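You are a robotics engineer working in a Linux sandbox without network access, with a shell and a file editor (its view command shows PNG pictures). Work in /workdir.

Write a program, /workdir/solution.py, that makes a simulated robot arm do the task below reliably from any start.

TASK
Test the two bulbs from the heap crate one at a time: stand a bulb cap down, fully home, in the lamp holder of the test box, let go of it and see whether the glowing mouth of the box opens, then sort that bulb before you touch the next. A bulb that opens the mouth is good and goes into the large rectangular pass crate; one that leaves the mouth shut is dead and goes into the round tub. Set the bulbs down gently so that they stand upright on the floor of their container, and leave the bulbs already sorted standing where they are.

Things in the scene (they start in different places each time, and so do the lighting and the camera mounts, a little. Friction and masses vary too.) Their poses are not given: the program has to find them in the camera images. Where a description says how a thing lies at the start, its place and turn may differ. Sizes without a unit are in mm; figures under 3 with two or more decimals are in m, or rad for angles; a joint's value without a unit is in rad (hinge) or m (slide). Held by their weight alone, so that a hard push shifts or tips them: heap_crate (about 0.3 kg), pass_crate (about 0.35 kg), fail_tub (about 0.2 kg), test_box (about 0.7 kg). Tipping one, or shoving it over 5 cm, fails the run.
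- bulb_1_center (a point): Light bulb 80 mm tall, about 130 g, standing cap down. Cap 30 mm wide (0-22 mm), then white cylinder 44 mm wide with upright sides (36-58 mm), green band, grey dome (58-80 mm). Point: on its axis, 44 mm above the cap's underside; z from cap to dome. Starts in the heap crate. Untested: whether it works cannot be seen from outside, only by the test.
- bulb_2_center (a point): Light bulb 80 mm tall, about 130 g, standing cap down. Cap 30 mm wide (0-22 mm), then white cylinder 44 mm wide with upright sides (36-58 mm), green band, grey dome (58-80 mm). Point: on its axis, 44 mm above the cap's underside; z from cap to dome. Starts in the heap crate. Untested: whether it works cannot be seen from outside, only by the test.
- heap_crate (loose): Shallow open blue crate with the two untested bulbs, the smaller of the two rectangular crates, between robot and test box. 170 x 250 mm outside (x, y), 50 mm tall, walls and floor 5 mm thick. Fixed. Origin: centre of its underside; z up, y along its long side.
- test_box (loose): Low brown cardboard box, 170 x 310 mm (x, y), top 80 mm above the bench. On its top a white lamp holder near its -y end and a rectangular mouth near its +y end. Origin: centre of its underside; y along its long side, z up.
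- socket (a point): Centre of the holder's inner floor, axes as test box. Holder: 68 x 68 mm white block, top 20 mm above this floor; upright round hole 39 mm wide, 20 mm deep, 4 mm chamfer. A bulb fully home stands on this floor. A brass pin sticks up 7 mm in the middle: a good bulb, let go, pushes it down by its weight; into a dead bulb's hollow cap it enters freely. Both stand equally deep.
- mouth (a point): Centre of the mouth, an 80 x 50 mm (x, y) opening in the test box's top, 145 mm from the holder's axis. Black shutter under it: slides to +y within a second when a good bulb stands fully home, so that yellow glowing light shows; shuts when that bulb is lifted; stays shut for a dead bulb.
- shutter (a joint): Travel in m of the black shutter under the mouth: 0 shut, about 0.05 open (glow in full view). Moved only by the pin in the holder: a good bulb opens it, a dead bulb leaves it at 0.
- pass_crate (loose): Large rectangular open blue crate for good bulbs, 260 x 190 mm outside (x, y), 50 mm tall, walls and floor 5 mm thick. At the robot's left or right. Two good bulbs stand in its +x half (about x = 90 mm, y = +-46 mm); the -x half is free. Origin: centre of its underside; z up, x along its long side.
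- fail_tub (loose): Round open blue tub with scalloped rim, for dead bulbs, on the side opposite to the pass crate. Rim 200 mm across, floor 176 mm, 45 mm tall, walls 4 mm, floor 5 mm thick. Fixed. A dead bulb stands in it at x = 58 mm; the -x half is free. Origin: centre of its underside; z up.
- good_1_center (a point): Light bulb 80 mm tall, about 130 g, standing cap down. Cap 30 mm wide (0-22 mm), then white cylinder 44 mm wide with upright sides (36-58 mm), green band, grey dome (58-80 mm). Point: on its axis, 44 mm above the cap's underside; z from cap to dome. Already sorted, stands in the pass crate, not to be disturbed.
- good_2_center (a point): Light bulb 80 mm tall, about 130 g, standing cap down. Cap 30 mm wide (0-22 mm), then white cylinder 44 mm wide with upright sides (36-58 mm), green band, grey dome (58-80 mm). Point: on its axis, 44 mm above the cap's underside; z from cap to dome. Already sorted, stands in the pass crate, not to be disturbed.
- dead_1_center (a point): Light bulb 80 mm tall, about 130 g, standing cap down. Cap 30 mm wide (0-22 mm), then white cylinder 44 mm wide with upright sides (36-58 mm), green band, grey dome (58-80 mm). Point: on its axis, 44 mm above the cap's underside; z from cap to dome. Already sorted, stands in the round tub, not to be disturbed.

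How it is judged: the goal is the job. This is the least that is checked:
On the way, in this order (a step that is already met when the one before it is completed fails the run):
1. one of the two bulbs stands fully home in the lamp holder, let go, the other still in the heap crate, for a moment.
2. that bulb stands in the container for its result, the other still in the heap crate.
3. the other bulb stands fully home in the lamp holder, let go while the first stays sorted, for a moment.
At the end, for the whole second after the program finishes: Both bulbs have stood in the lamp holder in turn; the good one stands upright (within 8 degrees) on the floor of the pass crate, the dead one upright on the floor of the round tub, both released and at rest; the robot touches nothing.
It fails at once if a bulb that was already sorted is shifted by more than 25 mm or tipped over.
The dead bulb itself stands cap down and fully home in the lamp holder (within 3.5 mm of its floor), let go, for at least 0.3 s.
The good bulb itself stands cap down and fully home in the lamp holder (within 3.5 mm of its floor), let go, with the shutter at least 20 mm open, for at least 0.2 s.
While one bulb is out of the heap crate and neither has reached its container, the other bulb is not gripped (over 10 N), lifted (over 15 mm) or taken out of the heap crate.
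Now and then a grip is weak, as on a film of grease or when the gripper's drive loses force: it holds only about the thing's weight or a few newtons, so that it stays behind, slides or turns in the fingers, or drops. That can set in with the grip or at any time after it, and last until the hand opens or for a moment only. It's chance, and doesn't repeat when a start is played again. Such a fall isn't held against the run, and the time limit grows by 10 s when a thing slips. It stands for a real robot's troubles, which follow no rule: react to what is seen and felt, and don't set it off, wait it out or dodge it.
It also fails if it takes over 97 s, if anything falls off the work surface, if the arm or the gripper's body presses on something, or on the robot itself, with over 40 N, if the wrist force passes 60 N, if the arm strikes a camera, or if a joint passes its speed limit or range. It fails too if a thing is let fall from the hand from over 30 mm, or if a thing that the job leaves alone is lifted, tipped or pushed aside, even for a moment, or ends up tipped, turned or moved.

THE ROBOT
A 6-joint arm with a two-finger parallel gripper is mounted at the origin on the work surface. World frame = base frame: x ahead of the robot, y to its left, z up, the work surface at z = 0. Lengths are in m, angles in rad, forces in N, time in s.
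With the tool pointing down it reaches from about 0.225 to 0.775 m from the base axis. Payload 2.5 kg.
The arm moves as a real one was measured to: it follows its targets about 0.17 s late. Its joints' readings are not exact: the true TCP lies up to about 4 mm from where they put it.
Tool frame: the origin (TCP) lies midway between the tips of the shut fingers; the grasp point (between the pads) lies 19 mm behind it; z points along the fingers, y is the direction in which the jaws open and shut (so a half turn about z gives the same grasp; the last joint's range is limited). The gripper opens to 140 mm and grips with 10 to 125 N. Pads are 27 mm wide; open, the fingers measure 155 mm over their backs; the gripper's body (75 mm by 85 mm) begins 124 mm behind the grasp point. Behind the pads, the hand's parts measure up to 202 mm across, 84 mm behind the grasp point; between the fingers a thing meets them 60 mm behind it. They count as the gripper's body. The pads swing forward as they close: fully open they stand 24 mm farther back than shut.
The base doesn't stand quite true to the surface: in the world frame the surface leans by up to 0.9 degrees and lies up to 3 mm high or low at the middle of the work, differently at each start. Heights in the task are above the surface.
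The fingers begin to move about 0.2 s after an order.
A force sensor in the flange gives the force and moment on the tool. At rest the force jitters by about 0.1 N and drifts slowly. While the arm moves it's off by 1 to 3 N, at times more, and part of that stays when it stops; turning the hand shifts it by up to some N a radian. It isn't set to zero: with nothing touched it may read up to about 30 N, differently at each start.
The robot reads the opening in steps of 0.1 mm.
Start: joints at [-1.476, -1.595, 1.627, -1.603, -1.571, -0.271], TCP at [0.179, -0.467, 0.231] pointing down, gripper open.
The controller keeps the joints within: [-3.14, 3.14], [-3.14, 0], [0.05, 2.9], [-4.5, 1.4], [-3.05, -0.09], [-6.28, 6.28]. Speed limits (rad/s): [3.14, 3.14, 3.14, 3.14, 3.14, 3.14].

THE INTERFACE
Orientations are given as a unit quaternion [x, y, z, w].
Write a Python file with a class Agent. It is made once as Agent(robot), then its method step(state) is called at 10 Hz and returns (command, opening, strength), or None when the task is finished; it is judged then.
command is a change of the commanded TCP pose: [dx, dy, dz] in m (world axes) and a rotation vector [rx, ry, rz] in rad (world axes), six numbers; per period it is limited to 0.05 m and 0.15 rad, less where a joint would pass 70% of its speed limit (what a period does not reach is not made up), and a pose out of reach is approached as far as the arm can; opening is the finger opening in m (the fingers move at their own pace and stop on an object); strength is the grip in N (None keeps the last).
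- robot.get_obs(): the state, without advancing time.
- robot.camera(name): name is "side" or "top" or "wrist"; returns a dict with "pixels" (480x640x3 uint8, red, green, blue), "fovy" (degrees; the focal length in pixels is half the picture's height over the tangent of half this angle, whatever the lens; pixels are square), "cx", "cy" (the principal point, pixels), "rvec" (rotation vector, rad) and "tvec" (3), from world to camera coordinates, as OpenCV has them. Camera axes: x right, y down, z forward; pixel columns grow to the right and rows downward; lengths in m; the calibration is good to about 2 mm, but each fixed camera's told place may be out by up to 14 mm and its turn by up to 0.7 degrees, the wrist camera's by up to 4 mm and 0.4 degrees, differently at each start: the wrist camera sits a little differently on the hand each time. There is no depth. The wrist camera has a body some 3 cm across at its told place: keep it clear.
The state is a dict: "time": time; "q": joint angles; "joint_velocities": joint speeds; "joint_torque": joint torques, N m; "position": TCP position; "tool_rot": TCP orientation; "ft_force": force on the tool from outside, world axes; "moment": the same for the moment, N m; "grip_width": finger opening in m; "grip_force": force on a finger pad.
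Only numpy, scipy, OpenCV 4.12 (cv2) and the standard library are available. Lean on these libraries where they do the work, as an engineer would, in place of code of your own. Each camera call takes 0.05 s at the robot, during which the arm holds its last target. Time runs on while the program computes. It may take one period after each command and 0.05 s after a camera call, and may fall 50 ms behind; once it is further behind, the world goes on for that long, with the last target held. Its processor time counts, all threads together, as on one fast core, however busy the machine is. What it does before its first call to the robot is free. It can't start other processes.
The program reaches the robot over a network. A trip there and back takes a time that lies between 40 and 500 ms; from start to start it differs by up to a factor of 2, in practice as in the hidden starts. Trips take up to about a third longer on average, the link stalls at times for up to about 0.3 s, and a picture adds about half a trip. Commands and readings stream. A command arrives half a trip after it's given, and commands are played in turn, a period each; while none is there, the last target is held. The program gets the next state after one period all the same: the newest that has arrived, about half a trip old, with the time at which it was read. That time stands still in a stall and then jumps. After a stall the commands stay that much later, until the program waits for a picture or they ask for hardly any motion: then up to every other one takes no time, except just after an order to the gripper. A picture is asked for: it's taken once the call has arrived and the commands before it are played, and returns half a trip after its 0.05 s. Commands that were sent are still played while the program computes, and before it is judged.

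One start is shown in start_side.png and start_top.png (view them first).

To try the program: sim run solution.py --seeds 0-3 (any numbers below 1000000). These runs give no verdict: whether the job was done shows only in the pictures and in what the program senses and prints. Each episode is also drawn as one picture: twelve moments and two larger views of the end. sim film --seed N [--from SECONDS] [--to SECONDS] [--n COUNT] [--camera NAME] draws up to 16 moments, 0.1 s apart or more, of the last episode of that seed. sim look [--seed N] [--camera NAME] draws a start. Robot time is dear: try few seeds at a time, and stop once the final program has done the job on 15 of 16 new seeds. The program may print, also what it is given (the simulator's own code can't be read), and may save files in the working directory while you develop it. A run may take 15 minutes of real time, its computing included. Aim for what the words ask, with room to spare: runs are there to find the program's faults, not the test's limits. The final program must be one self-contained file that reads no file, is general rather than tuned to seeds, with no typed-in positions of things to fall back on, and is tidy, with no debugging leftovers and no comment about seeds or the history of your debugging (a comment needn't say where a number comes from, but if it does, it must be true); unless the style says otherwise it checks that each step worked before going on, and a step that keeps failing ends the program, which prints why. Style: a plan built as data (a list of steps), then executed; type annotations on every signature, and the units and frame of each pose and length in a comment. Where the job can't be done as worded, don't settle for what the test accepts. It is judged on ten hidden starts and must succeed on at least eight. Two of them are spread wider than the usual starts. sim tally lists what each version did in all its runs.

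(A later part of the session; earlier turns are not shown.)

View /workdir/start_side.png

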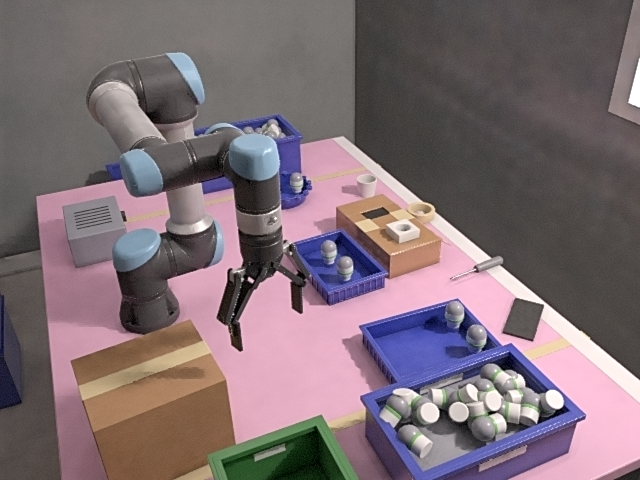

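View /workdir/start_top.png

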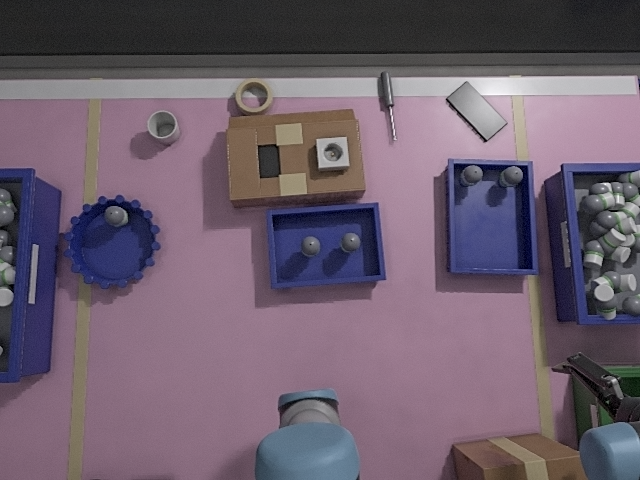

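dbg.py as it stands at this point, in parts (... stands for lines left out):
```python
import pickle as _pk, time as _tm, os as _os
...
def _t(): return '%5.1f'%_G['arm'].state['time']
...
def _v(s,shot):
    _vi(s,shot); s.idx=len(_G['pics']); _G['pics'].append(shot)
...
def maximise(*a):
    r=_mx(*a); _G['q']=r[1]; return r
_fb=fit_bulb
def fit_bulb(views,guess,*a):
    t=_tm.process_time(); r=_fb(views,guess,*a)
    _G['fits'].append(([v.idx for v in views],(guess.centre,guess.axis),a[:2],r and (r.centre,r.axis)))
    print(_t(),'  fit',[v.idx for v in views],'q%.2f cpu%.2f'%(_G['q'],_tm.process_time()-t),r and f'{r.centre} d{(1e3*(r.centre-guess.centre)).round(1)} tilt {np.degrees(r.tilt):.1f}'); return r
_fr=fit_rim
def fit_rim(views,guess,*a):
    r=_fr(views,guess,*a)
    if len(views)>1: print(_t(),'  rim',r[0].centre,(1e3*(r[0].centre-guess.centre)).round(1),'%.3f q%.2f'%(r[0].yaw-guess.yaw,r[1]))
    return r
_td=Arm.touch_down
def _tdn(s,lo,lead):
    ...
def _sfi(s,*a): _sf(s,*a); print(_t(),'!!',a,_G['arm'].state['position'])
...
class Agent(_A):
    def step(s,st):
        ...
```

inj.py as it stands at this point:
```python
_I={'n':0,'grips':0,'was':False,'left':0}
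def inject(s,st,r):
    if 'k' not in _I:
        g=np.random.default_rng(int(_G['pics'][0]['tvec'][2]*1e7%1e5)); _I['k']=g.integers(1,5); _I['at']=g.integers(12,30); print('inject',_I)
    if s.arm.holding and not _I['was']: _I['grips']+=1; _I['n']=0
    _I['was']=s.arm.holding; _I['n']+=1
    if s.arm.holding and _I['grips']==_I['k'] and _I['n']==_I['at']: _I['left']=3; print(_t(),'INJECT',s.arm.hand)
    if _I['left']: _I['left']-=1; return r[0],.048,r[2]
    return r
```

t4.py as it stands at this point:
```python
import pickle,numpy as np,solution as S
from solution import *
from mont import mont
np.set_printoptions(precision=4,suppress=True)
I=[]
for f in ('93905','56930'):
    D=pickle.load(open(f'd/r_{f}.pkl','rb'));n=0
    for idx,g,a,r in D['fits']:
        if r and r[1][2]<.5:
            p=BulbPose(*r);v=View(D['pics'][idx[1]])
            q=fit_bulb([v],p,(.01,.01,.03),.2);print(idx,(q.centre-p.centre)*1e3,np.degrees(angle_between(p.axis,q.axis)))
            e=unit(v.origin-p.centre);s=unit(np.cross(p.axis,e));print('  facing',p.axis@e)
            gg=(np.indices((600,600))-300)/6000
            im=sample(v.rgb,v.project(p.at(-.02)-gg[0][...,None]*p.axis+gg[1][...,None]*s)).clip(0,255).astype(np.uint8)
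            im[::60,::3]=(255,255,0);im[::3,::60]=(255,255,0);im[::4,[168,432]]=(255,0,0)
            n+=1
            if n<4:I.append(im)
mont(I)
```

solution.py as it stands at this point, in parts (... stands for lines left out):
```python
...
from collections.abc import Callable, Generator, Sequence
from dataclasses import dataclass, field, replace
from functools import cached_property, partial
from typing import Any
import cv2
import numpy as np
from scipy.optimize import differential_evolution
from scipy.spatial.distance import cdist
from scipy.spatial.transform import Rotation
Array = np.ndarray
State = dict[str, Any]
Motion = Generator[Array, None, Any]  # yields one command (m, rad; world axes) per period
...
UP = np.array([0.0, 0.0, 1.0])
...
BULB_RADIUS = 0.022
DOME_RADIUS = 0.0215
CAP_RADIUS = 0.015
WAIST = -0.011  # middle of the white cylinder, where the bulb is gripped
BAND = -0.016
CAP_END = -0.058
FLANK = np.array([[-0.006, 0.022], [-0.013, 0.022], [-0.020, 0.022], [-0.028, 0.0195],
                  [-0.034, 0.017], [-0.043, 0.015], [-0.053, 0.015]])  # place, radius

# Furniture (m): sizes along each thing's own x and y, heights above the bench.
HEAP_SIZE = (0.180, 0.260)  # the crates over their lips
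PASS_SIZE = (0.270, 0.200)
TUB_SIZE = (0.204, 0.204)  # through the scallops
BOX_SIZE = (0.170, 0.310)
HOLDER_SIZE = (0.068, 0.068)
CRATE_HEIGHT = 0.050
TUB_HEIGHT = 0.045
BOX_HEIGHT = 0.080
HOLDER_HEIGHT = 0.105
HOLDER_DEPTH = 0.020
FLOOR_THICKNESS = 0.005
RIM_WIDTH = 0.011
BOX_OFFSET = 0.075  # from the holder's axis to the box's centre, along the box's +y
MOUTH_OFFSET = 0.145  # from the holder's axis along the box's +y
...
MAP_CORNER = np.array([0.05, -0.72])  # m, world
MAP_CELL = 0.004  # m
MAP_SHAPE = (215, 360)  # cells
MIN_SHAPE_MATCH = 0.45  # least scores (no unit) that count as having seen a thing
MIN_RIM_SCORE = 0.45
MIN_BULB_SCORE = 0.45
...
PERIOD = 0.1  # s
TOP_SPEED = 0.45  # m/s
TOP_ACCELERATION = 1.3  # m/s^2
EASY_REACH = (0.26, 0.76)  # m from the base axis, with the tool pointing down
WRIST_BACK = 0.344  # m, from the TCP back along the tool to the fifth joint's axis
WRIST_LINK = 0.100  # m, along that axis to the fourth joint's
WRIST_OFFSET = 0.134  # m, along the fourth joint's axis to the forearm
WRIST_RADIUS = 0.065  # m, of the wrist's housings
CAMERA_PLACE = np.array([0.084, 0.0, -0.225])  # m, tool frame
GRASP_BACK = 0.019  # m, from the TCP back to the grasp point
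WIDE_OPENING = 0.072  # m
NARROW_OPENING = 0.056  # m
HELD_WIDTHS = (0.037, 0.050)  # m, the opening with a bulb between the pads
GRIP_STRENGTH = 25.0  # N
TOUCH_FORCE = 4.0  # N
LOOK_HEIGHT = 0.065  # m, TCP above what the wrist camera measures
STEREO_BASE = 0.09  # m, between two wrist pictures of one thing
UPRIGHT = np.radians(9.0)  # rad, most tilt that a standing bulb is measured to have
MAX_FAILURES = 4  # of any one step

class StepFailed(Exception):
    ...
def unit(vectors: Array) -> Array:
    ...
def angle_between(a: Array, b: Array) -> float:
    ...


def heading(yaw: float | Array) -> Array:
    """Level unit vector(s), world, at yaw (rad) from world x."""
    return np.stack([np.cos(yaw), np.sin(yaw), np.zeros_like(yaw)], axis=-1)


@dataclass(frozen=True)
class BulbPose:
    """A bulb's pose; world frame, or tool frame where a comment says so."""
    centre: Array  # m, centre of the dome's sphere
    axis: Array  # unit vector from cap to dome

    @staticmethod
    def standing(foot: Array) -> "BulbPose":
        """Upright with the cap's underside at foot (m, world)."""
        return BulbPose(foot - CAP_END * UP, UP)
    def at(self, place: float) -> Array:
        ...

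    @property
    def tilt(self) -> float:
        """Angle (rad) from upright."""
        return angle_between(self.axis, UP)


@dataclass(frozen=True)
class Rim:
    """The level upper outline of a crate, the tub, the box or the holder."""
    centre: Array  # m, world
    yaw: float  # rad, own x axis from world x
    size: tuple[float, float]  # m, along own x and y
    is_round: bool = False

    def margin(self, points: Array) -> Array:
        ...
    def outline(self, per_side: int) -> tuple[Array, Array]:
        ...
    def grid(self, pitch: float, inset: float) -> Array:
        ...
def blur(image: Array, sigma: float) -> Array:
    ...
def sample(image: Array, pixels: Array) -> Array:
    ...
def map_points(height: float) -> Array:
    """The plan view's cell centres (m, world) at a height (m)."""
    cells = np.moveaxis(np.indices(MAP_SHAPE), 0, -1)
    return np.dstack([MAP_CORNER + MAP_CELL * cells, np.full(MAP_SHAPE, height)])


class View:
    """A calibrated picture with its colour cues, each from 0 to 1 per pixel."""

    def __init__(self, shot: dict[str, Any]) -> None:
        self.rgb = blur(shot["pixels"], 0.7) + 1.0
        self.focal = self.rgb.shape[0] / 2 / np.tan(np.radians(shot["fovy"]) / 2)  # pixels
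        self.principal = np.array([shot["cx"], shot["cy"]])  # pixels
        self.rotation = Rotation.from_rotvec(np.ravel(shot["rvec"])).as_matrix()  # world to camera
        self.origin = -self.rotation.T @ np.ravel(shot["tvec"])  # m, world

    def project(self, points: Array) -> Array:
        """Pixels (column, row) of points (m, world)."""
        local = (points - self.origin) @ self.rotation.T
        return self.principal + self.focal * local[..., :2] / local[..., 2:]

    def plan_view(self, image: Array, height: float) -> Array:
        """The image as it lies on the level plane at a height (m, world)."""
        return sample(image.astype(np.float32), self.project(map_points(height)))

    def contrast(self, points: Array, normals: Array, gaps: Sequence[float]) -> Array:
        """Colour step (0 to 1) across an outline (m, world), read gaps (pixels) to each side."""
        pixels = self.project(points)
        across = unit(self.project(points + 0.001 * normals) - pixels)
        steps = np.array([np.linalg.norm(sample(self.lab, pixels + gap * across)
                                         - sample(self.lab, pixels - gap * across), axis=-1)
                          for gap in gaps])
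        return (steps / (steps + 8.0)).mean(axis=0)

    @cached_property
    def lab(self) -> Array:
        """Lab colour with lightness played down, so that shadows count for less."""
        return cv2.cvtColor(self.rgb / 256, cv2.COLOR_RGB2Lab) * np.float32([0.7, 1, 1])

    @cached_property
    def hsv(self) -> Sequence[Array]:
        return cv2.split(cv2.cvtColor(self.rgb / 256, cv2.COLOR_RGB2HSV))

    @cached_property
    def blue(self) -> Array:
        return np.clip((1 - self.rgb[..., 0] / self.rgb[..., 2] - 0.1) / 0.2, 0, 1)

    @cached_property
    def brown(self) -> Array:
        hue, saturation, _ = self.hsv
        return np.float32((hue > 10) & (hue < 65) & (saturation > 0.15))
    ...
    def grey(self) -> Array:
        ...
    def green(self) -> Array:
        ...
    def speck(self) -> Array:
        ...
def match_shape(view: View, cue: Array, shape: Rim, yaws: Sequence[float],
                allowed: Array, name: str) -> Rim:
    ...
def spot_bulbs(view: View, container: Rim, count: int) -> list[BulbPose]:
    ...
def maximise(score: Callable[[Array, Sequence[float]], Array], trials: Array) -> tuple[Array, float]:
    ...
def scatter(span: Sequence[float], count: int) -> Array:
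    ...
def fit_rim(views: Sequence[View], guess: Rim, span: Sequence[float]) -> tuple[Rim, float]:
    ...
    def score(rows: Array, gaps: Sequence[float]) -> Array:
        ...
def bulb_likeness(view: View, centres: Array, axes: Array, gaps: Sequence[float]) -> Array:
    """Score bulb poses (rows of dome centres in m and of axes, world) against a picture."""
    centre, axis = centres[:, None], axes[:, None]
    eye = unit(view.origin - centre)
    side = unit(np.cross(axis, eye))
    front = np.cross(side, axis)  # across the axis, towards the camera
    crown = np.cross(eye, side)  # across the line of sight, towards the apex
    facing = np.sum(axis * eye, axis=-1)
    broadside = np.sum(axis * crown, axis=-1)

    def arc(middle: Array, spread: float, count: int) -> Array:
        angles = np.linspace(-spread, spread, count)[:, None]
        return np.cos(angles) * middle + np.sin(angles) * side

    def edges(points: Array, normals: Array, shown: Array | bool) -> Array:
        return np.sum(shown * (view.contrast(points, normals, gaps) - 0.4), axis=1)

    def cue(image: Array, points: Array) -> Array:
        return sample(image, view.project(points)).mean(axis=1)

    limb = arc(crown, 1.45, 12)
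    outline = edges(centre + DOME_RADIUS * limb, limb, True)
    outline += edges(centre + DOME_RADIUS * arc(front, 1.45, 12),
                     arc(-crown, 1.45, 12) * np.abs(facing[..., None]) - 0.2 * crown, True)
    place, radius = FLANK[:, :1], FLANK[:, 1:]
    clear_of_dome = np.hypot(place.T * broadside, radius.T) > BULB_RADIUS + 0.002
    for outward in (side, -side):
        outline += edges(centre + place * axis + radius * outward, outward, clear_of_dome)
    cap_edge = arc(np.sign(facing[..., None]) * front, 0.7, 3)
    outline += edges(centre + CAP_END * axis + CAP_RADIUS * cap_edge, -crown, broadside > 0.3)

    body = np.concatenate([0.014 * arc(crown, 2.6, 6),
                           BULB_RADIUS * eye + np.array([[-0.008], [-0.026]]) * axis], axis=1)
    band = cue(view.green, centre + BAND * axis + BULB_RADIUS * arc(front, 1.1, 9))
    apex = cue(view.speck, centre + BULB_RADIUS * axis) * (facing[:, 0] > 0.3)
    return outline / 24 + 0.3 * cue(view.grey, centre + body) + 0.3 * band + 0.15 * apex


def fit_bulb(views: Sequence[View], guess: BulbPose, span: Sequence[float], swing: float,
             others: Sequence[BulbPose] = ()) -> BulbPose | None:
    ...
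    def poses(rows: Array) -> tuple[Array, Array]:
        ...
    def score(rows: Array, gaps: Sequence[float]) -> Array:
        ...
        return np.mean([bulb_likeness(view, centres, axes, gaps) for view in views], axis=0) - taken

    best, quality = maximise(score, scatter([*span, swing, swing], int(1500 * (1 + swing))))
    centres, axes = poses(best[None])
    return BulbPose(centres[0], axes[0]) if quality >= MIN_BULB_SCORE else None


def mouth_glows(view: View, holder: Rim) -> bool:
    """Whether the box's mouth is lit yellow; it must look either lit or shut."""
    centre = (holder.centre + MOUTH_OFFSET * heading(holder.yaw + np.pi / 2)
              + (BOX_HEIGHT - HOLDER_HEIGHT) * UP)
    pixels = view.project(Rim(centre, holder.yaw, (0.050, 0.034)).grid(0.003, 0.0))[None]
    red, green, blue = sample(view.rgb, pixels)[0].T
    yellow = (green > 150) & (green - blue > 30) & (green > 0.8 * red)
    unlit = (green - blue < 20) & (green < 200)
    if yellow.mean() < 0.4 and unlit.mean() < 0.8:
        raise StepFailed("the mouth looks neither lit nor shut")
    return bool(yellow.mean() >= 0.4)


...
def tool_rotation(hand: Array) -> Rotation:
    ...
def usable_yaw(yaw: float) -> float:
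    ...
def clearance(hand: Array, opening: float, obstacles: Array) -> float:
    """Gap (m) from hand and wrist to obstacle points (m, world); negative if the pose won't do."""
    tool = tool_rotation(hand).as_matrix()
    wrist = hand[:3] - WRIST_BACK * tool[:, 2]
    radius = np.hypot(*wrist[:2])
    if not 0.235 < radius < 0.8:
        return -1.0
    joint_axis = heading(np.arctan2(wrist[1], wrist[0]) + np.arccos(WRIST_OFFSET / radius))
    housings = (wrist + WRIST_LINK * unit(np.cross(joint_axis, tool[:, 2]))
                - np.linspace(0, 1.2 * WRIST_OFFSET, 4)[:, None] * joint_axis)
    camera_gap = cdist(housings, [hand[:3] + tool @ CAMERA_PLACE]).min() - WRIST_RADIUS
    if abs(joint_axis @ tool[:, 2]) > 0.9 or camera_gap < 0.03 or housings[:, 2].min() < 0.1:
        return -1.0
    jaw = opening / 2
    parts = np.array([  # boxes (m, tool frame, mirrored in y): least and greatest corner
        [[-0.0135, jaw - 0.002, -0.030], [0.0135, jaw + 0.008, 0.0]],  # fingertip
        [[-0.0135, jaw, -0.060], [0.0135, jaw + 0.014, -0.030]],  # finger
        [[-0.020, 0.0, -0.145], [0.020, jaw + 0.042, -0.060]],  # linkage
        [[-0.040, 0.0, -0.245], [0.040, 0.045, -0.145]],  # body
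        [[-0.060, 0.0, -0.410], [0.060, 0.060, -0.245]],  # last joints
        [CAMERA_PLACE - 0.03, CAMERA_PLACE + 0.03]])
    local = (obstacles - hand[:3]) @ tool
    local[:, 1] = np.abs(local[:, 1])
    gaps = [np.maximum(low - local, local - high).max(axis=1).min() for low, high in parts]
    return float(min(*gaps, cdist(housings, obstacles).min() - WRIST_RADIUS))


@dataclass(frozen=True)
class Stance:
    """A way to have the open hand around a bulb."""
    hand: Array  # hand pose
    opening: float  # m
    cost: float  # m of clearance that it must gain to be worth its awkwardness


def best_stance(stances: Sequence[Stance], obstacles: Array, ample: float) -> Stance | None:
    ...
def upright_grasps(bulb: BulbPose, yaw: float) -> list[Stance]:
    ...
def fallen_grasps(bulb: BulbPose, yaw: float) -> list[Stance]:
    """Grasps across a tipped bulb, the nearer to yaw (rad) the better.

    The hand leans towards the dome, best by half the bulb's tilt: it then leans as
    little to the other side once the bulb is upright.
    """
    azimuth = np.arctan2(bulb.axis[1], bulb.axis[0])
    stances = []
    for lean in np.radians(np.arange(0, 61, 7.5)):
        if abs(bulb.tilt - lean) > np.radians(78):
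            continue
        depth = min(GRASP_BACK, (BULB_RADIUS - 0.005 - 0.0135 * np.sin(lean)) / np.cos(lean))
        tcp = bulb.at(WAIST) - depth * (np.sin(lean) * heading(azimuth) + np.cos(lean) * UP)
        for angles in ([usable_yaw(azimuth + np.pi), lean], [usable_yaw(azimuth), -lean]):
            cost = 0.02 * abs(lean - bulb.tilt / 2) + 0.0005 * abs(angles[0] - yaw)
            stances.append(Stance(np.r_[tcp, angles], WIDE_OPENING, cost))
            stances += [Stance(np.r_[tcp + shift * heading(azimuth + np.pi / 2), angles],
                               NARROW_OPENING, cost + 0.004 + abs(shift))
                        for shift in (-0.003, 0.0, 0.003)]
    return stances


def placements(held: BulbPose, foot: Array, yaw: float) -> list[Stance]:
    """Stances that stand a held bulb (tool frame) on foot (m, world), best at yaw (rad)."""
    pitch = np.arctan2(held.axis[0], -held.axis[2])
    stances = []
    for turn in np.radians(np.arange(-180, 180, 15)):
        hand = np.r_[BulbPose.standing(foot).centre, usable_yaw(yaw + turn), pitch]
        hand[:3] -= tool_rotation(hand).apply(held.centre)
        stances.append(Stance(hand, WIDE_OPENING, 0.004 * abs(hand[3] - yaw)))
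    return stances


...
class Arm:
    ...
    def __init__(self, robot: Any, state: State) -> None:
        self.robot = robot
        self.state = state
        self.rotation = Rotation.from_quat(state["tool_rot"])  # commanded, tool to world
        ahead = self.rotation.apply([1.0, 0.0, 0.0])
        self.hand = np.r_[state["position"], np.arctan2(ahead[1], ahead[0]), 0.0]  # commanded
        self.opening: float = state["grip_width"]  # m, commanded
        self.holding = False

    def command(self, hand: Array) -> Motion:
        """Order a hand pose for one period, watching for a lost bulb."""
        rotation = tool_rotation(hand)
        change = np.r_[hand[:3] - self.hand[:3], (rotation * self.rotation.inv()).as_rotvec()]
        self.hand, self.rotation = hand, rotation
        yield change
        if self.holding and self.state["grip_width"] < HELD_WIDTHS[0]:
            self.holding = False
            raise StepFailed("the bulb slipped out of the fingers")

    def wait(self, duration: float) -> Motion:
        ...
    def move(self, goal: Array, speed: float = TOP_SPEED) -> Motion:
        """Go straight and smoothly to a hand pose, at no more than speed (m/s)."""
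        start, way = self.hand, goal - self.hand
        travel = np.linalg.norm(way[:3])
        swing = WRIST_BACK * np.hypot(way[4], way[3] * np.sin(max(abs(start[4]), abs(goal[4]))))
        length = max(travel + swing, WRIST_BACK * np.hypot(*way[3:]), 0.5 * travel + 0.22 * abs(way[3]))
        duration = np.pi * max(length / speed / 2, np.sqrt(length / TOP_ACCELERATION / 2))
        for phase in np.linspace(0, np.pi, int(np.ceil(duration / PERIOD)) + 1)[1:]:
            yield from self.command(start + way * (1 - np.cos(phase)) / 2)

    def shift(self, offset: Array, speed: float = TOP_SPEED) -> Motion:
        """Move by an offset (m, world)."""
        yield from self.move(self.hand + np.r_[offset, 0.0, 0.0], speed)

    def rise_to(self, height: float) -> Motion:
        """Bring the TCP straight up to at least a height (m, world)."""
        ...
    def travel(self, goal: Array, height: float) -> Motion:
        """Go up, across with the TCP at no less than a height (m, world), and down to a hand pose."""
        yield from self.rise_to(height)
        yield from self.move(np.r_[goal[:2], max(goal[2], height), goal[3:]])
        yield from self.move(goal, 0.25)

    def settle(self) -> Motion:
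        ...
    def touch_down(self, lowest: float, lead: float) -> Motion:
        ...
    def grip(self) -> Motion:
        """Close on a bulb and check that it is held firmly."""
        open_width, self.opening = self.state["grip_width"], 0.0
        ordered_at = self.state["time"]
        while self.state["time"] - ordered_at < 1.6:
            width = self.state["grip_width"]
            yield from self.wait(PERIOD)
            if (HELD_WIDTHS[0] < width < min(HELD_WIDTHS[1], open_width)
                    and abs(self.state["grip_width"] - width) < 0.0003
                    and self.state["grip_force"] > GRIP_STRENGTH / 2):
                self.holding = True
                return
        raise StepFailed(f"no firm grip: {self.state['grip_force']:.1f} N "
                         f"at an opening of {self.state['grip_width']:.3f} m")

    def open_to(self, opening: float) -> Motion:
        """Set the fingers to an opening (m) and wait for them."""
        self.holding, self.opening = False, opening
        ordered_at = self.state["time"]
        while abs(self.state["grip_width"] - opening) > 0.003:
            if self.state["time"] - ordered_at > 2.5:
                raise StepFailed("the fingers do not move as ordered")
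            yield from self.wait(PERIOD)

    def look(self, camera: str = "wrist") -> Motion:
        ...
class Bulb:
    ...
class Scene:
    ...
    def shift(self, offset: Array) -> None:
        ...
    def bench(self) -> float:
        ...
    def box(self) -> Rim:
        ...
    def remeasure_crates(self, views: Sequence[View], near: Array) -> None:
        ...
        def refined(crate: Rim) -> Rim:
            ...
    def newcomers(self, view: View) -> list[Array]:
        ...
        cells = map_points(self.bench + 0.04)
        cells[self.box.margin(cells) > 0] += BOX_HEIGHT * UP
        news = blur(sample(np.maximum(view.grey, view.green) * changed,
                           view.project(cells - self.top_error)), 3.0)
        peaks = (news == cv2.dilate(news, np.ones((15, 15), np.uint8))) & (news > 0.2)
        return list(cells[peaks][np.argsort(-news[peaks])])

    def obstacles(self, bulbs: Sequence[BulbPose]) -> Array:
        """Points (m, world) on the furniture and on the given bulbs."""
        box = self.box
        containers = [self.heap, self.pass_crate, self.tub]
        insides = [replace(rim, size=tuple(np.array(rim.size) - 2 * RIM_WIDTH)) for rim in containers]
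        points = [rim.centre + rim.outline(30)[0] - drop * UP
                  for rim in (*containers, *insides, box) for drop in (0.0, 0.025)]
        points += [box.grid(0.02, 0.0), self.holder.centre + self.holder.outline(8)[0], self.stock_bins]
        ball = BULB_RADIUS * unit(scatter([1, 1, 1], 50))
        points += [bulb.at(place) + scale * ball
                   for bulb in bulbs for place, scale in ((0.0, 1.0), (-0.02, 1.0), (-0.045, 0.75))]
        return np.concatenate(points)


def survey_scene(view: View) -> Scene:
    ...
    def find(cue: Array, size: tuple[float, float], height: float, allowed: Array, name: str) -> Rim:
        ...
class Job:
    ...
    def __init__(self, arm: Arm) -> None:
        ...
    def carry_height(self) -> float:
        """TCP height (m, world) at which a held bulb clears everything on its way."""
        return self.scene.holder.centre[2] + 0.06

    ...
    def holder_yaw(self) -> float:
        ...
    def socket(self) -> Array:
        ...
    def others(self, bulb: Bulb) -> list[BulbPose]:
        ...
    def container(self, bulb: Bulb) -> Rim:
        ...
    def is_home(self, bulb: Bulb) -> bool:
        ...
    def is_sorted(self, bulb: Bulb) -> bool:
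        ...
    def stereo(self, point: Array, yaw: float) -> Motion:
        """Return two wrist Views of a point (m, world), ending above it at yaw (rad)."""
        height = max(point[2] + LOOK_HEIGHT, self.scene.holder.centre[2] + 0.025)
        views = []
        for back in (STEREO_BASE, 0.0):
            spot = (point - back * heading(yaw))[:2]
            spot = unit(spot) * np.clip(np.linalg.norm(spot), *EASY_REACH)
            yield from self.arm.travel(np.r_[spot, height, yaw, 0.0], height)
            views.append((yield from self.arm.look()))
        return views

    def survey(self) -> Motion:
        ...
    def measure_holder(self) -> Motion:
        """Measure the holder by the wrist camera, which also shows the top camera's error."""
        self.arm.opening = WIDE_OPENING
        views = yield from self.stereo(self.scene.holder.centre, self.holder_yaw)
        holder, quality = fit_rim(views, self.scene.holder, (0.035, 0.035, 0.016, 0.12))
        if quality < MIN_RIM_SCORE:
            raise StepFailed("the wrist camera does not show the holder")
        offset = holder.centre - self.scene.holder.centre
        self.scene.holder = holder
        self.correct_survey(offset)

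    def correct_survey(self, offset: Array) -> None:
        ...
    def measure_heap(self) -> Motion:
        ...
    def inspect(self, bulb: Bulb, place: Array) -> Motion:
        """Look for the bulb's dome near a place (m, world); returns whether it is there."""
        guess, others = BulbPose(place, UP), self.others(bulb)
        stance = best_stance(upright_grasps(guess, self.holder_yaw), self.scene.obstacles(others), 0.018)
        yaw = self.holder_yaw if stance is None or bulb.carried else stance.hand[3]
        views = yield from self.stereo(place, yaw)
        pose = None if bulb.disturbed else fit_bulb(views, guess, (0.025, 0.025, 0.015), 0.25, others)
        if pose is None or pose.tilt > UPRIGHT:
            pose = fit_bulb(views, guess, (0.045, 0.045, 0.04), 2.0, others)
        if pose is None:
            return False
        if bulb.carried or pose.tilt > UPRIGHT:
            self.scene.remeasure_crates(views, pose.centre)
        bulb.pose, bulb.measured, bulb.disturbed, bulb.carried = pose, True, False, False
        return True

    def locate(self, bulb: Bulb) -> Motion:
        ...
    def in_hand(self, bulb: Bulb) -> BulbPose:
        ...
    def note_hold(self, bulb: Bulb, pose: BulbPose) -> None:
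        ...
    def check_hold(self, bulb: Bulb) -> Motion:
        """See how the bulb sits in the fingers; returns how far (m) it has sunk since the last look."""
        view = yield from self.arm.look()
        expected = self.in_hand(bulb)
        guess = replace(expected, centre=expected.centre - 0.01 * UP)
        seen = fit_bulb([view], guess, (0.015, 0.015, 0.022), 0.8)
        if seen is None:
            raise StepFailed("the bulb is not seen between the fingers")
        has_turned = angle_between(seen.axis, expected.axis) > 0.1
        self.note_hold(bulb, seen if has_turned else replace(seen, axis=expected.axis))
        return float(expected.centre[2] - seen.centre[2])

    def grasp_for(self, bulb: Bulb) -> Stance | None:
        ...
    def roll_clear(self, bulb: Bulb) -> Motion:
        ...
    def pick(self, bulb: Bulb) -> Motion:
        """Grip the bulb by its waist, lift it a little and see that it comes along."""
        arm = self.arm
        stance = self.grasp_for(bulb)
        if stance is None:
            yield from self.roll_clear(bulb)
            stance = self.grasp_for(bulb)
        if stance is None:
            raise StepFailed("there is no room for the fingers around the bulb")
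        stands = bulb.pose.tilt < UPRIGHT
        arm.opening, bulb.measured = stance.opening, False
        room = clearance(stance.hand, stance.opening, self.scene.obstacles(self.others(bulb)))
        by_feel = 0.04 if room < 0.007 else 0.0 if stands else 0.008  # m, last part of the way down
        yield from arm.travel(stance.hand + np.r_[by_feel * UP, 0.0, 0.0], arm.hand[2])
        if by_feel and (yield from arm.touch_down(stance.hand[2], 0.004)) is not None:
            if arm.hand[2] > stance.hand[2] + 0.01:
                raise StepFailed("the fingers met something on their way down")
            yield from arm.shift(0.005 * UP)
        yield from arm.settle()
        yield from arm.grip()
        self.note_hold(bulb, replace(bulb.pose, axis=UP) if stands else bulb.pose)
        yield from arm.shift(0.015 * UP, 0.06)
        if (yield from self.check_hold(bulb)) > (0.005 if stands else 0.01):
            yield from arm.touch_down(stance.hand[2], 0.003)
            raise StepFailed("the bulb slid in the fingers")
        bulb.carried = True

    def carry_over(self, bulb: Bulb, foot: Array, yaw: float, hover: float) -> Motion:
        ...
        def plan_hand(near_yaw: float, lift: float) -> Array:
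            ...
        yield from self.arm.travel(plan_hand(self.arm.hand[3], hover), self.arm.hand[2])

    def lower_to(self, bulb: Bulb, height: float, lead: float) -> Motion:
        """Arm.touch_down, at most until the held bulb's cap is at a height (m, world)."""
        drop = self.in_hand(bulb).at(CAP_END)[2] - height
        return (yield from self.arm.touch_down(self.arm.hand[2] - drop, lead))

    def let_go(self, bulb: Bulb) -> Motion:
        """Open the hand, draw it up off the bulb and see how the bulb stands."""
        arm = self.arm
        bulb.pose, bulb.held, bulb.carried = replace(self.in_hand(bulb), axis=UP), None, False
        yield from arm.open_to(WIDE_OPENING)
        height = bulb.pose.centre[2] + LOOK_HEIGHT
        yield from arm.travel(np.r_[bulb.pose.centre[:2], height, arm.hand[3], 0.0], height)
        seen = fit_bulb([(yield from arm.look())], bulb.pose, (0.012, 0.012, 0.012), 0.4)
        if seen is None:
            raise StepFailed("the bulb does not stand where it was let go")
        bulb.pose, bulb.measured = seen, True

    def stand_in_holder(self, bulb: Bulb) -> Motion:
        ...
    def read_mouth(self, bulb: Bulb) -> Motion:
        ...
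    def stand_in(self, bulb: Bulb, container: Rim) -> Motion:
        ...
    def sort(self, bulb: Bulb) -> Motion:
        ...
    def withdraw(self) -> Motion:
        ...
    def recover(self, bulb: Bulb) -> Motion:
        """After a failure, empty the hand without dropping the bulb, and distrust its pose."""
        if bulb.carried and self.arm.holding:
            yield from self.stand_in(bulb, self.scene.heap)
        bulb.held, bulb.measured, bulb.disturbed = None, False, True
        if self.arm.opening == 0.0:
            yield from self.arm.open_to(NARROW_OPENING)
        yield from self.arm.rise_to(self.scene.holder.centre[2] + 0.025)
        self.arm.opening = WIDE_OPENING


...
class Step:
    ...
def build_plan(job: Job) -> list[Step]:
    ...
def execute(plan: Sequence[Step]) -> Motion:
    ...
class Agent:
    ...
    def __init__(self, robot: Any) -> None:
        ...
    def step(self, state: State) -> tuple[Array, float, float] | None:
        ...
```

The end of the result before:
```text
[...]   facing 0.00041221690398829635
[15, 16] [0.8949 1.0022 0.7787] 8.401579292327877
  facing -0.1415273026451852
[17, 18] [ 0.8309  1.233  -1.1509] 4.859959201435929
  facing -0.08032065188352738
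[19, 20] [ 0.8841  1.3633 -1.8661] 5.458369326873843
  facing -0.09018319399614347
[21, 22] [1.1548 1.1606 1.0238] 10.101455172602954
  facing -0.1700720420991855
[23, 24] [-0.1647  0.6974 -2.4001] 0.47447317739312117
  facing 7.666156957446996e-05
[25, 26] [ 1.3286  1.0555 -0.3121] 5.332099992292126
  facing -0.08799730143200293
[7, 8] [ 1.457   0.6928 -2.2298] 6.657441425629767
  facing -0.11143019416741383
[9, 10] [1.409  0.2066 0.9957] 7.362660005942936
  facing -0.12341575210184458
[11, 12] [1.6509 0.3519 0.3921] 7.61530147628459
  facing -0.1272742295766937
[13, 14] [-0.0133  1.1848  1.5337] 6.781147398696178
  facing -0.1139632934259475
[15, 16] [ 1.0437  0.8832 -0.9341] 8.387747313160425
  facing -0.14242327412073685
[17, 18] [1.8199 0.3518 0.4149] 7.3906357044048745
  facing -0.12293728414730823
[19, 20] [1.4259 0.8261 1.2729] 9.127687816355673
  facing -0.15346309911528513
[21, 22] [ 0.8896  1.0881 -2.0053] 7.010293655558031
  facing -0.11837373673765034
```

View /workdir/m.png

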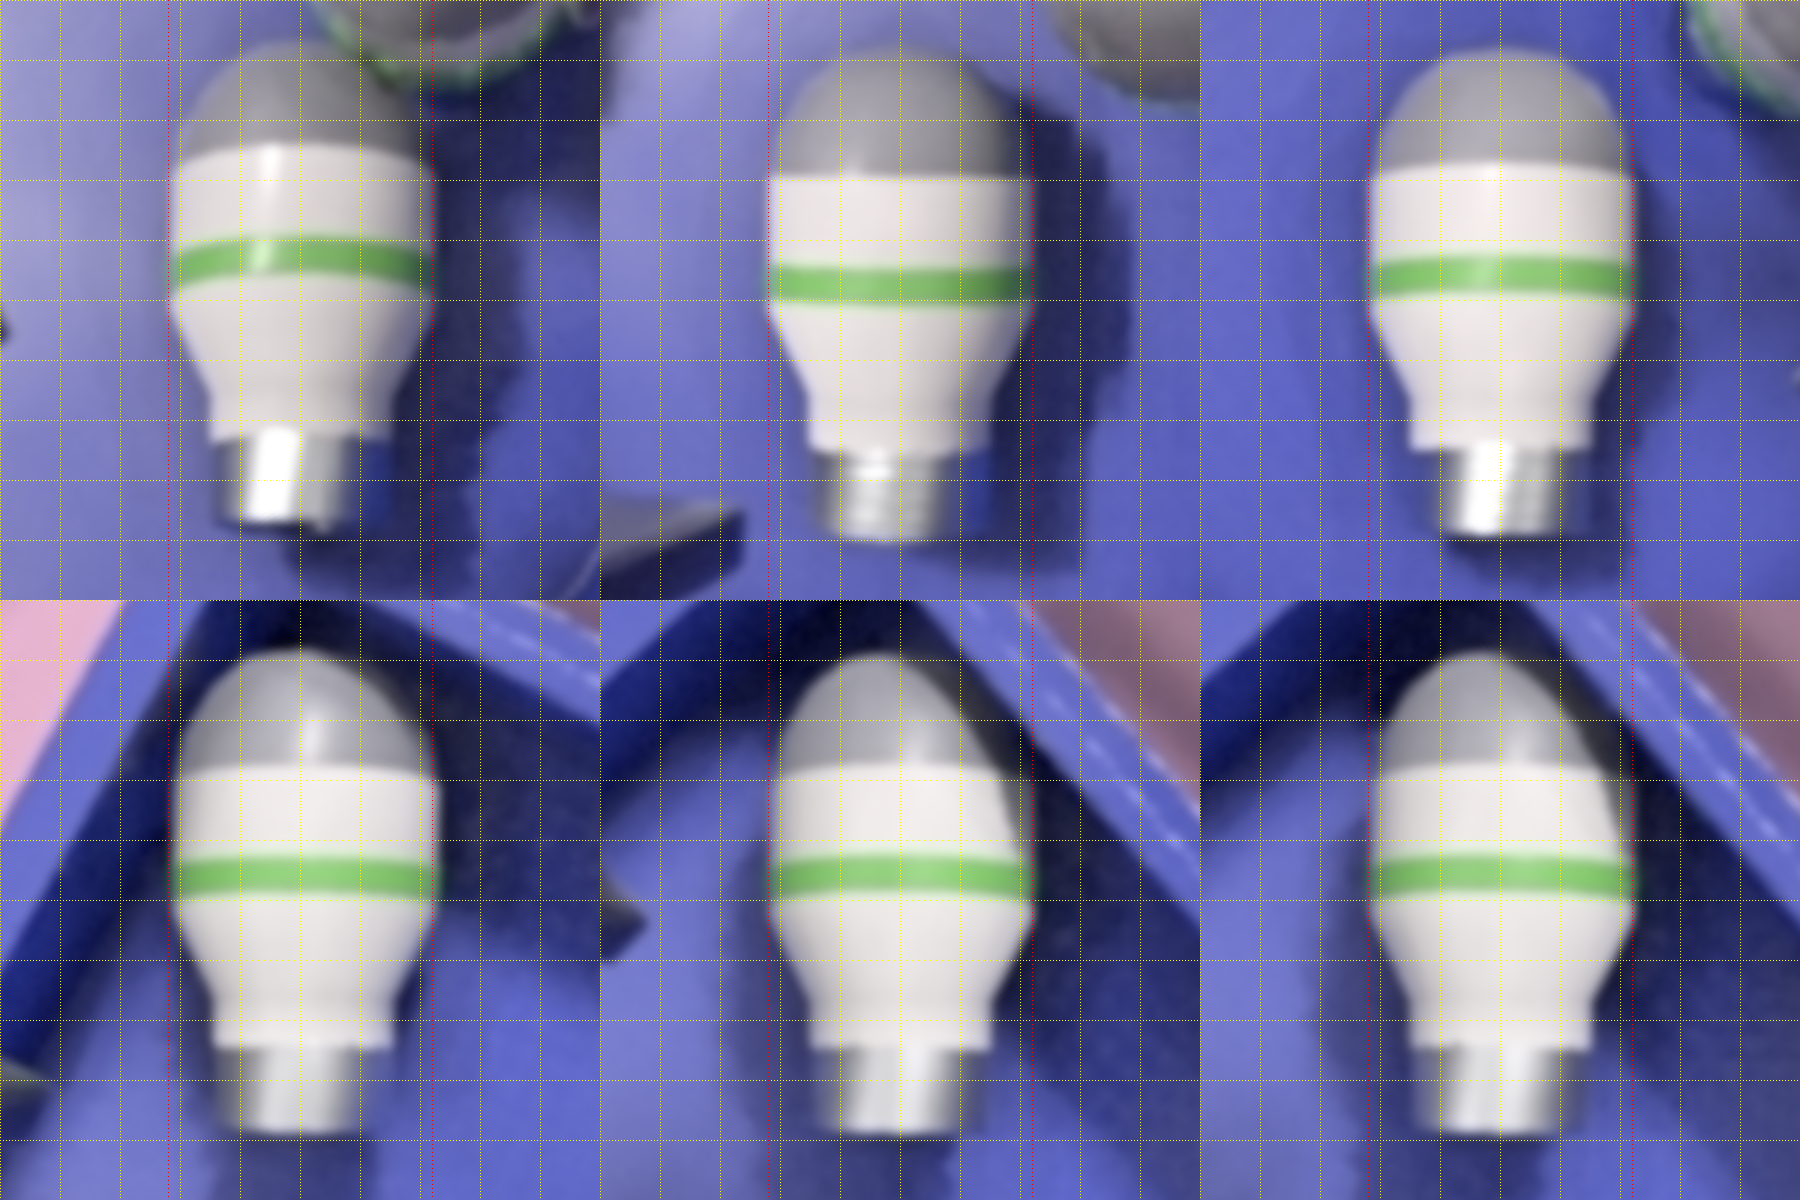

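```bash
cd /workdir; cat > ed.py <<'E'
s=open('solution.py').read()
def rep(a,b):
    global s
    assert s.count(a)==1,(s.count(a),a)
    s=s.replace(a,b)
def between(a,b,new):
    global s
    i=s.index(a);j=s.index(b,i); s=s[:i]+new+s[j:]
def save(): open('solution.py','w').write(s)
E
python3 - <<'E'
from ed import *
between("BAND = ","\n# Furniture",'''BAND = -0.0172
BAND_WIDTH = 0.006
COLLAR = -0.044  # where the white neck ends and the metal begins
CAP_END = -0.058
FLANK = np.array([[-0.006, 0.022], [-0.013, 0.022], [-0.020, 0.022], [-0.026, 0.020],
                  [-0.031, 0.0175], [-0.037, 0.015], [-0.042, 0.015]])  # place, radius
''')
rep("HELD_WIDTHS = (0.037, 0.050)  # m, the opening with a bulb between the pads\n","WIDTH_TOLERANCE = 0.007  # m, of the opening with a bulb between the pads\nMAX_LEAN = np.radians(64.0)  # rad, of the tool from pointing down\n")
rep('''        return angle_between(self.axis, UP)
''','''        return angle_between(self.axis, UP)

    @property
    def bottom(self) -> float:
        """Height (m) of the bulb's lowest point."""
        return min(self.centre[2] - BULB_RADIUS, self.at(CAP_END)[2] - CAP_RADIUS * np.sin(self.tilt))
''')
between("    limb = arc(crown","def mouth_glows",'''    def ring(place: float, radius: float, spread: float, count: int, shown: Array | bool) -> Array:
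        ahead = arc(front, spread, count)
        normals = np.cross(eye, np.cross(axis, ahead))
        return edges(centre + place * axis + radius * ahead, unit(normals), shown)

    limb = arc(crown, 1.45, 12)
    outline = edges(centre + DOME_RADIUS * limb, limb, True) + ring(0.0, DOME_RADIUS, 1.45, 12, True)
    places, radii = FLANK[:, :1], FLANK[:, 1:]
    clear_of_dome = np.hypot(places.T * broadside, radii.T) > BULB_RADIUS + 0.002
    for outward in (side, -side):
        outline += edges(centre + places * axis + radii * outward, outward, clear_of_dome)
    side_on = np.clip((broadside - 0.45) / 0.2, 0, 1)
    for place, radius in ((BAND + BAND_WIDTH / 2, BULB_RADIUS), (BAND - BAND_WIDTH / 2, BULB_RADIUS),
                          (COLLAR, CAP_RADIUS), (CAP_END, CAP_RADIUS)):
        outline += ring(place, radius, 1.0, 5, side_on)

    body = np.concatenate([0.014 * arc(crown, 2.6, 6),
                           BULB_RADIUS * eye + np.array([[-0.008], [-0.026]]) * axis], axis=1)
    band = cue(view.green, centre + BAND * axis + BULB_RADIUS * arc(front, 1.1, 9))
    apex = cue(view.speck, centre + BULB_RADIUS * axis) * (facing[:, 0] > 0.3)
    return outline / 24 + 0.3 * cue(view.grey, centre + body) + 0.3 * band + 0.15 * apex


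class Sighting(NamedTuple):
    """A fitted bulb."""
    pose: BulbPose  # world
    score: float


def fit_bulb(views: Sequence[View], guess: BulbPose, span: Sequence[float], swing: float,
             others: Sequence[BulbPose] = ()) -> Sighting:
    """Fit a bulb, none of the others, within span (x, y, z in m, world) and swing (rad) of a guess."""
    onto_guess = Rotation.align_vectors(guess.axis, UP)[0]

    def poses(rows: Array) -> tuple[Array, Array]:
        swings = Rotation.from_rotvec(np.pad(rows[:, 3:], ((0, 0), (0, 1))))
        axes = onto_guess.apply(swings.apply(UP))
        return guess.at(WAIST) + rows[:, :3] - WAIST * axes, axes

    def score(rows: Array, gaps: Sequence[float]) -> Array:
        centres, axes = poses(rows)
        taken = sum(np.linalg.norm(centres - other.centre, axis=1) < 0.03 for other in others)
        return np.mean([bulb_likeness(view, centres, axes, gaps) for view in views], axis=0) - taken

    best, quality = maximise(score, scatter([*span, swing, swing], 1500))
    centres, axes = poses(best[None])
    return Sighting(BulbPose(centres[0], axes[0]), quality)


def seek_bulb(views: Sequence[View], place: Array, floor: float, others: Sequence[BulbPose]) -> Sighting:
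    """Fit a bulb that stands or lies any way near a place, above a floor height (m, world)."""
    sightings = [fit_bulb(views, BulbPose(place - WAIST * axis, axis), (0.035, 0.035, 0.03), 0.8, others)
                 for axis in (UP, *heading(np.arange(4) * np.pi / 2))]
    best = max(sightings, key=lambda each: each.score - (each.pose.bottom < floor - 0.015))
    return fit_bulb(views, best.pose, (0.006, 0.006, 0.01), 0.25, others)


''')
rep('''worth its awkwardness
''','''worth its awkwardness
    width: float = 2 * BULB_RADIUS  # m, of the bulb between the pads
''')
rep("np.radians(78)","MAX_LEAN")
rep("def placements(",'''def rescue_grasps(bulb: BulbPose, yaw: float) -> list[Stance]:
    """Grasps from straight above that lift a lying bulb out of a tight place, best near yaw (rad)."""
    azimuth = np.arctan2(bulb.axis[1], bulb.axis[0])
    holds = [  # place (m), the hand's turn from the bulb's axis (rad), width (m), cost (m)
        (WAIST, 0.0, 2 * BULB_RADIUS, 0.0),
        (2 * WAIST, 0.0, 2 * BULB_RADIUS, 0.001),
        (CAP_END + 0.008, 0.0, 2 * CAP_RADIUS, 0.004),
        ((CAP_END + BULB_RADIUS) / 2, np.pi / 2, BULB_RADIUS - CAP_END, 0.005)]
    return [Stance(np.r_[bulb.at(place) - 0.016 * UP, hand_yaw, 0.0], width + slack,
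                   cost + 0.0005 * abs(hand_yaw - yaw) - 0.4 * slack, width)
            for place, turn, width, cost in holds
            for hand_yaw in (usable_yaw(azimuth + turn), usable_yaw(azimuth + turn + np.pi))
            for slack in (0.009, 0.016, 0.024)]


def placements(''')
rep("        self.holding = False\n\n    def command","        self.held_width: float | None = None  # m, while a bulb is gripped\n\n    def command")
rep('''        if self.holding and self.state["grip_width"] < HELD_WIDTHS[0]:
            self.holding = False
''','''        if self.held_width and self.state["grip_width"] < self.held_width - WIDTH_TOLERANCE:
            self.held_width = None
''')
between("        length = max(travel","    def shift(self, offset: Array, speed",'''        length = max(travel + swing, WRIST_BACK * np.hypot(*way[3:]), 0.75 * travel + 0.22 * abs(way[3]))
        if length < 1e-6:
            return
        speed = min(speed, np.sqrt(length * TOP_ACCELERATION))
        cruise, ramp = np.ceil(np.array([length / speed, speed / TOP_ACCELERATION]) / PERIOD).astype(int)
        for share in np.cumsum(np.convolve(np.ones(cruise) / cruise, np.ones(ramp) / ramp)):
            yield from self.command(start + way * share)

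''')
rep('''        yield from self.move(goal, 0.25)
''','''        if abs(goal[4]) > UPRIGHT:  # the joints' speed limits may have cut a leaning move short
            yield from self.settle()
        yield from self.move(goal, 0.25)
''')
between("    def grip(","        raise StepFailed(f\"no firm",'''    def grip(self, width: float) -> Motion:
        """Close on something of a width (m) and check that it is held firmly."""
        self.opening = 0.0
        ordered_at = self.state["time"]
        while self.state["time"] - ordered_at < 1.8:
            before = self.state["grip_width"]
            yield from self.wait(PERIOD)
            if (abs(before - width) < WIDTH_TOLERANCE and abs(self.state["grip_width"] - before) < 0.0003
                    and self.state["grip_force"] > GRIP_STRENGTH / 2):
                self.held_width = width
                return
''')
rep("self.holding, self.opening = False, opening","self.held_width, self.opening = None, opening")
rep("GRIP_STRENGTH = 25.0","GRIP_STRENGTH = 22.0")
rep("self.scene.holder.centre[2] + 0.06\n","self.scene.holder.centre[2] + 0.07\n")
rep('''    @cached_property
    def grey(''','''    @cached_property
    def pink(self) -> Array:
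        hue, saturation, _ = self.hsv
        return np.float32((hue > 290) & (saturation > 0.05))

    @cached_property
    def grey(''')
rep("    def obstacles(",'''    def open_spot(self, near: Array) -> Array:
        """A spot (m, world) of bare bench with room all round, if possible near a point (m, world)."""
        cells = map_points(self.bench)
        bare = sample(self.picture.pink, self.picture.project(cells - self.top_error))
        room = MAP_CELL * cv2.distanceTransform(np.uint8(blur(bare, 1.5) > 0.5), cv2.DIST_L2, 5)
        merit = np.minimum(room, 0.1) - 0.05 * np.linalg.norm(cells - near, axis=-1)
        handy = (np.abs(np.hypot(cells[..., 0], cells[..., 1]) - 0.46) < 0.14) & (cells[..., 0] > 0.2)
        return cells[handy][merit[handy].argmax()]

    def obstacles(''')
between("        pose = None if bulb.disturbed","        if bulb.carried or pose.tilt",'''        pose, score = fit_bulb(views, guess, (0.025, 0.025, 0.015), 0.25, others)
        has_moved = bulb.disturbed and np.linalg.norm(pose.centre - bulb.pose.centre) > 0.008
        if has_moved or score < MIN_BULB_SCORE or pose.tilt > UPRIGHT:
            pose, score = seek_bulb(views, place, self.scene.bench, others)
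        if score < MIN_BULB_SCORE:
            return False
''')
between("        guess = replace(expected, centre","    def let_go(",'''        seen = fit_bulb([view], expected, (0.005, 0.005, 0.005), 0.09)
        sunk = replace(expected, centre=expected.centre - 0.015 * UP)
        slipped = fit_bulb([view], sunk, (0.015, 0.015, 0.027), 0.8)
        if slipped.score > seen.score + 0.04:
            seen = slipped
        if seen.score < MIN_BULB_SCORE - 0.1:
            raise StepFailed("the bulb is not seen between the fingers")
        has_turned = angle_between(seen.pose.axis, expected.axis) > 0.12
        self.note_hold(bulb, seen.pose if has_turned else replace(seen.pose, axis=expected.axis))
        return float(expected.centre[2] - seen.pose.centre[2])

    def grasp_for(self, bulb: Bulb, grasps: Callable[[BulbPose, float], list[Stance]]) -> Stance | None:
        """The best free one of a kind of grasps of a measured bulb."""
        obstacles = self.scene.obstacles(self.others(bulb))
        return best_stance(grasps(bulb.pose, self.arm.hand[3]), obstacles, 0.012)

    def take(self, bulb: Bulb, stance: Stance | None) -> Motion:
        """Grip the bulb, lift it a little and see that it comes along."""
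        if stance is None:
            raise StepFailed("there is no room for the fingers around the bulb")
        arm, stands = self.arm, bulb.pose.tilt < UPRIGHT
        room = clearance(stance.hand, stance.opening, self.scene.obstacles(self.others(bulb)))
        by_feel = 0.0 if stands else 0.008  # m, the last part of the way down
        if (room < 0.005 or stance.opening - stance.width < 0.011) and not self.is_home(bulb):
            by_feel = 0.04
        arm.opening, bulb.measured = stance.opening, False
        yield from arm.travel(stance.hand + np.r_[by_feel * UP, 0.0, 0.0], arm.hand[2])
        if by_feel and (yield from arm.touch_down(stance.hand[2], 0.004)) is not None:
            if arm.hand[2] > stance.hand[2] + 0.008:
                raise StepFailed("the fingers met something on their way down")
            yield from arm.shift(0.005 * UP)
        yield from arm.settle()
        yield from arm.grip(stance.width)
        self.note_hold(bulb, replace(bulb.pose, axis=UP) if stands else bulb.pose)
        lift = 0.015 if stands else 0.022  # m
        yield from arm.shift(lift * UP, 0.06)
        if (yield from self.check_hold(bulb)) > lift - 0.009:
            yield from self.lower_to(bulb, bulb.pose.bottom + 0.002, 0.003)
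            raise StepFailed("the bulb slid in the fingers")
        bulb.carried = True

    def lay_down(self, bulb: Bulb) -> Motion:
        """Lay the held bulb on the open bench, its dome away from the robot."""
        arm, now = self.arm, self.in_hand(bulb)
        spot = self.scene.open_spot(now.centre)
        turn = np.arctan2(spot[1], spot[0]) - np.arctan2(now.axis[1], now.axis[0])
        tcp = spot + (arm.hand[2] - now.bottom + 0.012) * UP
        yield from arm.travel(np.r_[tcp, usable_yaw(arm.hand[3] + turn), arm.hand[4]], self.carry_height)
        yield from self.lower_to(bulb, spot[2] - 0.012, 0.003)
        bulb.pose, bulb.held, bulb.carried, bulb.disturbed = self.in_hand(bulb), None, False, True
        yield from arm.open_to(max(WIDE_OPENING, arm.held_width + 0.02))

    def pick(self, bulb: Bulb) -> Motion:
        """Take the bulb so that it can be stood up; one that lies cramped is moved into the open first."""
        stands = bulb.pose.tilt < UPRIGHT
        stance = self.grasp_for(bulb, upright_grasps if stands else fallen_grasps)
        if stance is None and not stands:
            yield from self.take(bulb, self.grasp_for(bulb, rescue_grasps))
            yield from self.lay_down(bulb)
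            yield from self.locate(bulb)
            stance = self.grasp_for(bulb, fallen_grasps)
        yield from self.take(bulb, stance)

    def carry_over(self, bulb: Bulb, foot: Array, yaw: float, hover: float) -> Motion:
        """Bring the bulb upright to hover (m) above foot (m, world), best at hand yaw (rad)."""
        arm, obstacles = self.arm, self.scene.obstacles(self.others(bulb))

        def plan_hand(near_yaw: float, lift: float) -> Array:
            stance = best_stance(placements(bulb.held, foot, near_yaw), obstacles, 0.02)
            if stance is None:
                raise StepFailed("there is no room for the hand where the bulb is to stand")
            return stance.hand + np.r_[lift * UP, 0.0, 0.0]

        sag = max(0.0, arm.hand[2] - self.in_hand(bulb).bottom - 0.03)  # m, beyond the usual hold
        yield from arm.travel(plan_hand(yaw, hover + 0.04), self.carry_height + sag)
        yield from self.check_hold(bulb)
        yield from arm.travel(plan_hand(arm.hand[3], hover), arm.hand[2])

    def lower_to(self, bulb: Bulb, height: float, lead: float) -> Motion:
        """Arm.touch_down, at most until the held bulb's lowest point is at a height (m, world)."""
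        drop = self.in_hand(bulb).bottom - height
        return (yield from self.arm.touch_down(self.arm.hand[2] - drop, lead))

''')
rep('''        if seen is None:
            raise StepFailed("the bulb does not stand where it was let go")
        bulb.pose, bulb.measured = seen, True''','''        if seen.score < MIN_BULB_SCORE:
            raise StepFailed("the bulb does not stand where it was let go")
        bulb.pose, bulb.measured = seen.pose, True''')
between("        if bulb.carried and self.arm.holding:","\n\n@dataclass(frozen=True)\nclass Step",'''        arm = self.arm
        if bulb.carried and arm.held_width:
            can_stand = -bulb.held.axis[2] > np.cos(MAX_LEAN)
            yield from self.stand_in(bulb, self.scene.heap) if can_stand else self.lay_down(bulb)
        bulb.held, bulb.measured, bulb.disturbed = None, False, True
        if arm.opening == 0.0:
            yield from arm.open_to(arm.state["grip_width"] + 0.012)
''')
rep('''        views = []
        for back''','''        yield from self.arm.rise_to(height)
        self.arm.opening = WIDE_OPENING
        views = []
        for back''')
rep('''error."""
        self.arm.opening = WIDE_OPENING
''','''error."""
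''')
save()
d=open('dbg.py').read()
d=d.replace("_G['pics'].append(shot)","_G['pics'].append(shot); _sv('p%d'%s.idx,shot)")
d=d.replace("_vi=View","""def _id(): return int(_G['pics'][0]['tvec'][2]*1e7%1e5)
def _sv(n,o):
    with open('d/%d_%s.pkl'%(_id(),n),'wb') as f: _pk.dump(o,f)
    if n=='p0': print('id',_id())
_vi=View""")
i=d.index("    _G['fits'].append");j=d.index("_fr=fit_rim")
d=d[:i]+"""    p=r.pose; _G['fits'].append(([v.idx for v in views],(guess.centre,guess.axis),a[:2],(p.centre,p.axis),r.score)); _sv('fits',_G['fits'])
    if a[0][0]!=.035: print(_t(),'  fit',[v.idx for v in views],'sw%.2f q%.2f'%(a[1],r.score),f'{p.centre} d{(1e3*(p.centre-guess.centre)).round(1)} tilt {np.degrees(p.tilt):.1f}')
    return r
"""+d[j:]
d=d.replace("s.arm.holding","s.arm.held_width")
i=d.index("                n='d/r_");j=d.index("        return r",i)
d=d[:i]+"                _sv('log',_G['log'])\n"+d[j:]
open('dbg.py','w').write(d)
d=open('inj.py').read().replace("s.arm.holding","s.arm.held_width").replace("integers(12,30)","integers(11,24)");open('inj.py','w').write(d)
E
cat > t5.py <<'E'
import pickle,time,numpy as np,solution as S
from solution import *
np.set_printoptions(precision=4,suppress=True)
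for f in ('93905','56930','28960'):
    D=pickle.load(open(f'd/r_{f}.pkl','rb'))
    for idx,g,a,r in D['fits'][:9]:
        p=BulbPose(*r);V=[View(D['pics'][i]) for i in idx];t=time.process_time()
        q=seek_bulb(V,g[0],0,[]);t=time.process_time()-t;o=fit_bulb(V[-1:],q.pose,(.015,.015,.027),.8)
        print(idx,'%.2f t%.2f'%(q.score,t),((q.pose.centre-p.centre)*1e3).round(1),'%.1f'%np.degrees(q.pose.tilt),'single %.2f'%o.score,((o.pose.centre-q.pose.centre)*1e3).round(1),'%.1f'%np.degrees(o.pose.tilt))
    sc=survey_scene(View(D['pics'][0]));print(sc.open_spot(p.centre),len(sc.stock_bins),np.abs(sc.stock_bins[sc.stock_bins[:,0]<.8,1]).min())
P={**pickle.load(open('d/p1.pkl','rb'))[0],**pickle.load(open('d/p2.pkl','rb'))[0]}
for ks,g in [(['sockA','sockB'],[.685,-.04,.14]),(['sockA','sockB'],[.685,-.04,.11]),(['heapA','heapB'],[.42,.14,.06])]: print('empty',seek_bulb([View(P[k]) for k in ks],np.array(g),0,[BulbPose(np.array([.42,.064,.066]),UP)]).score)
E
python3 t5.py
```

```text
Traceback (most recent call last):
  File "/workdir/t5.py", line 1, in <module>
    import pickle,time,numpy as np,solution as S
  File "/workdir/solution.py", line 371, in <module>
    class Sighting(NamedTuple):
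                   ^^^^^^^^^^
NameError: name 'NamedTuple' is not defined
```

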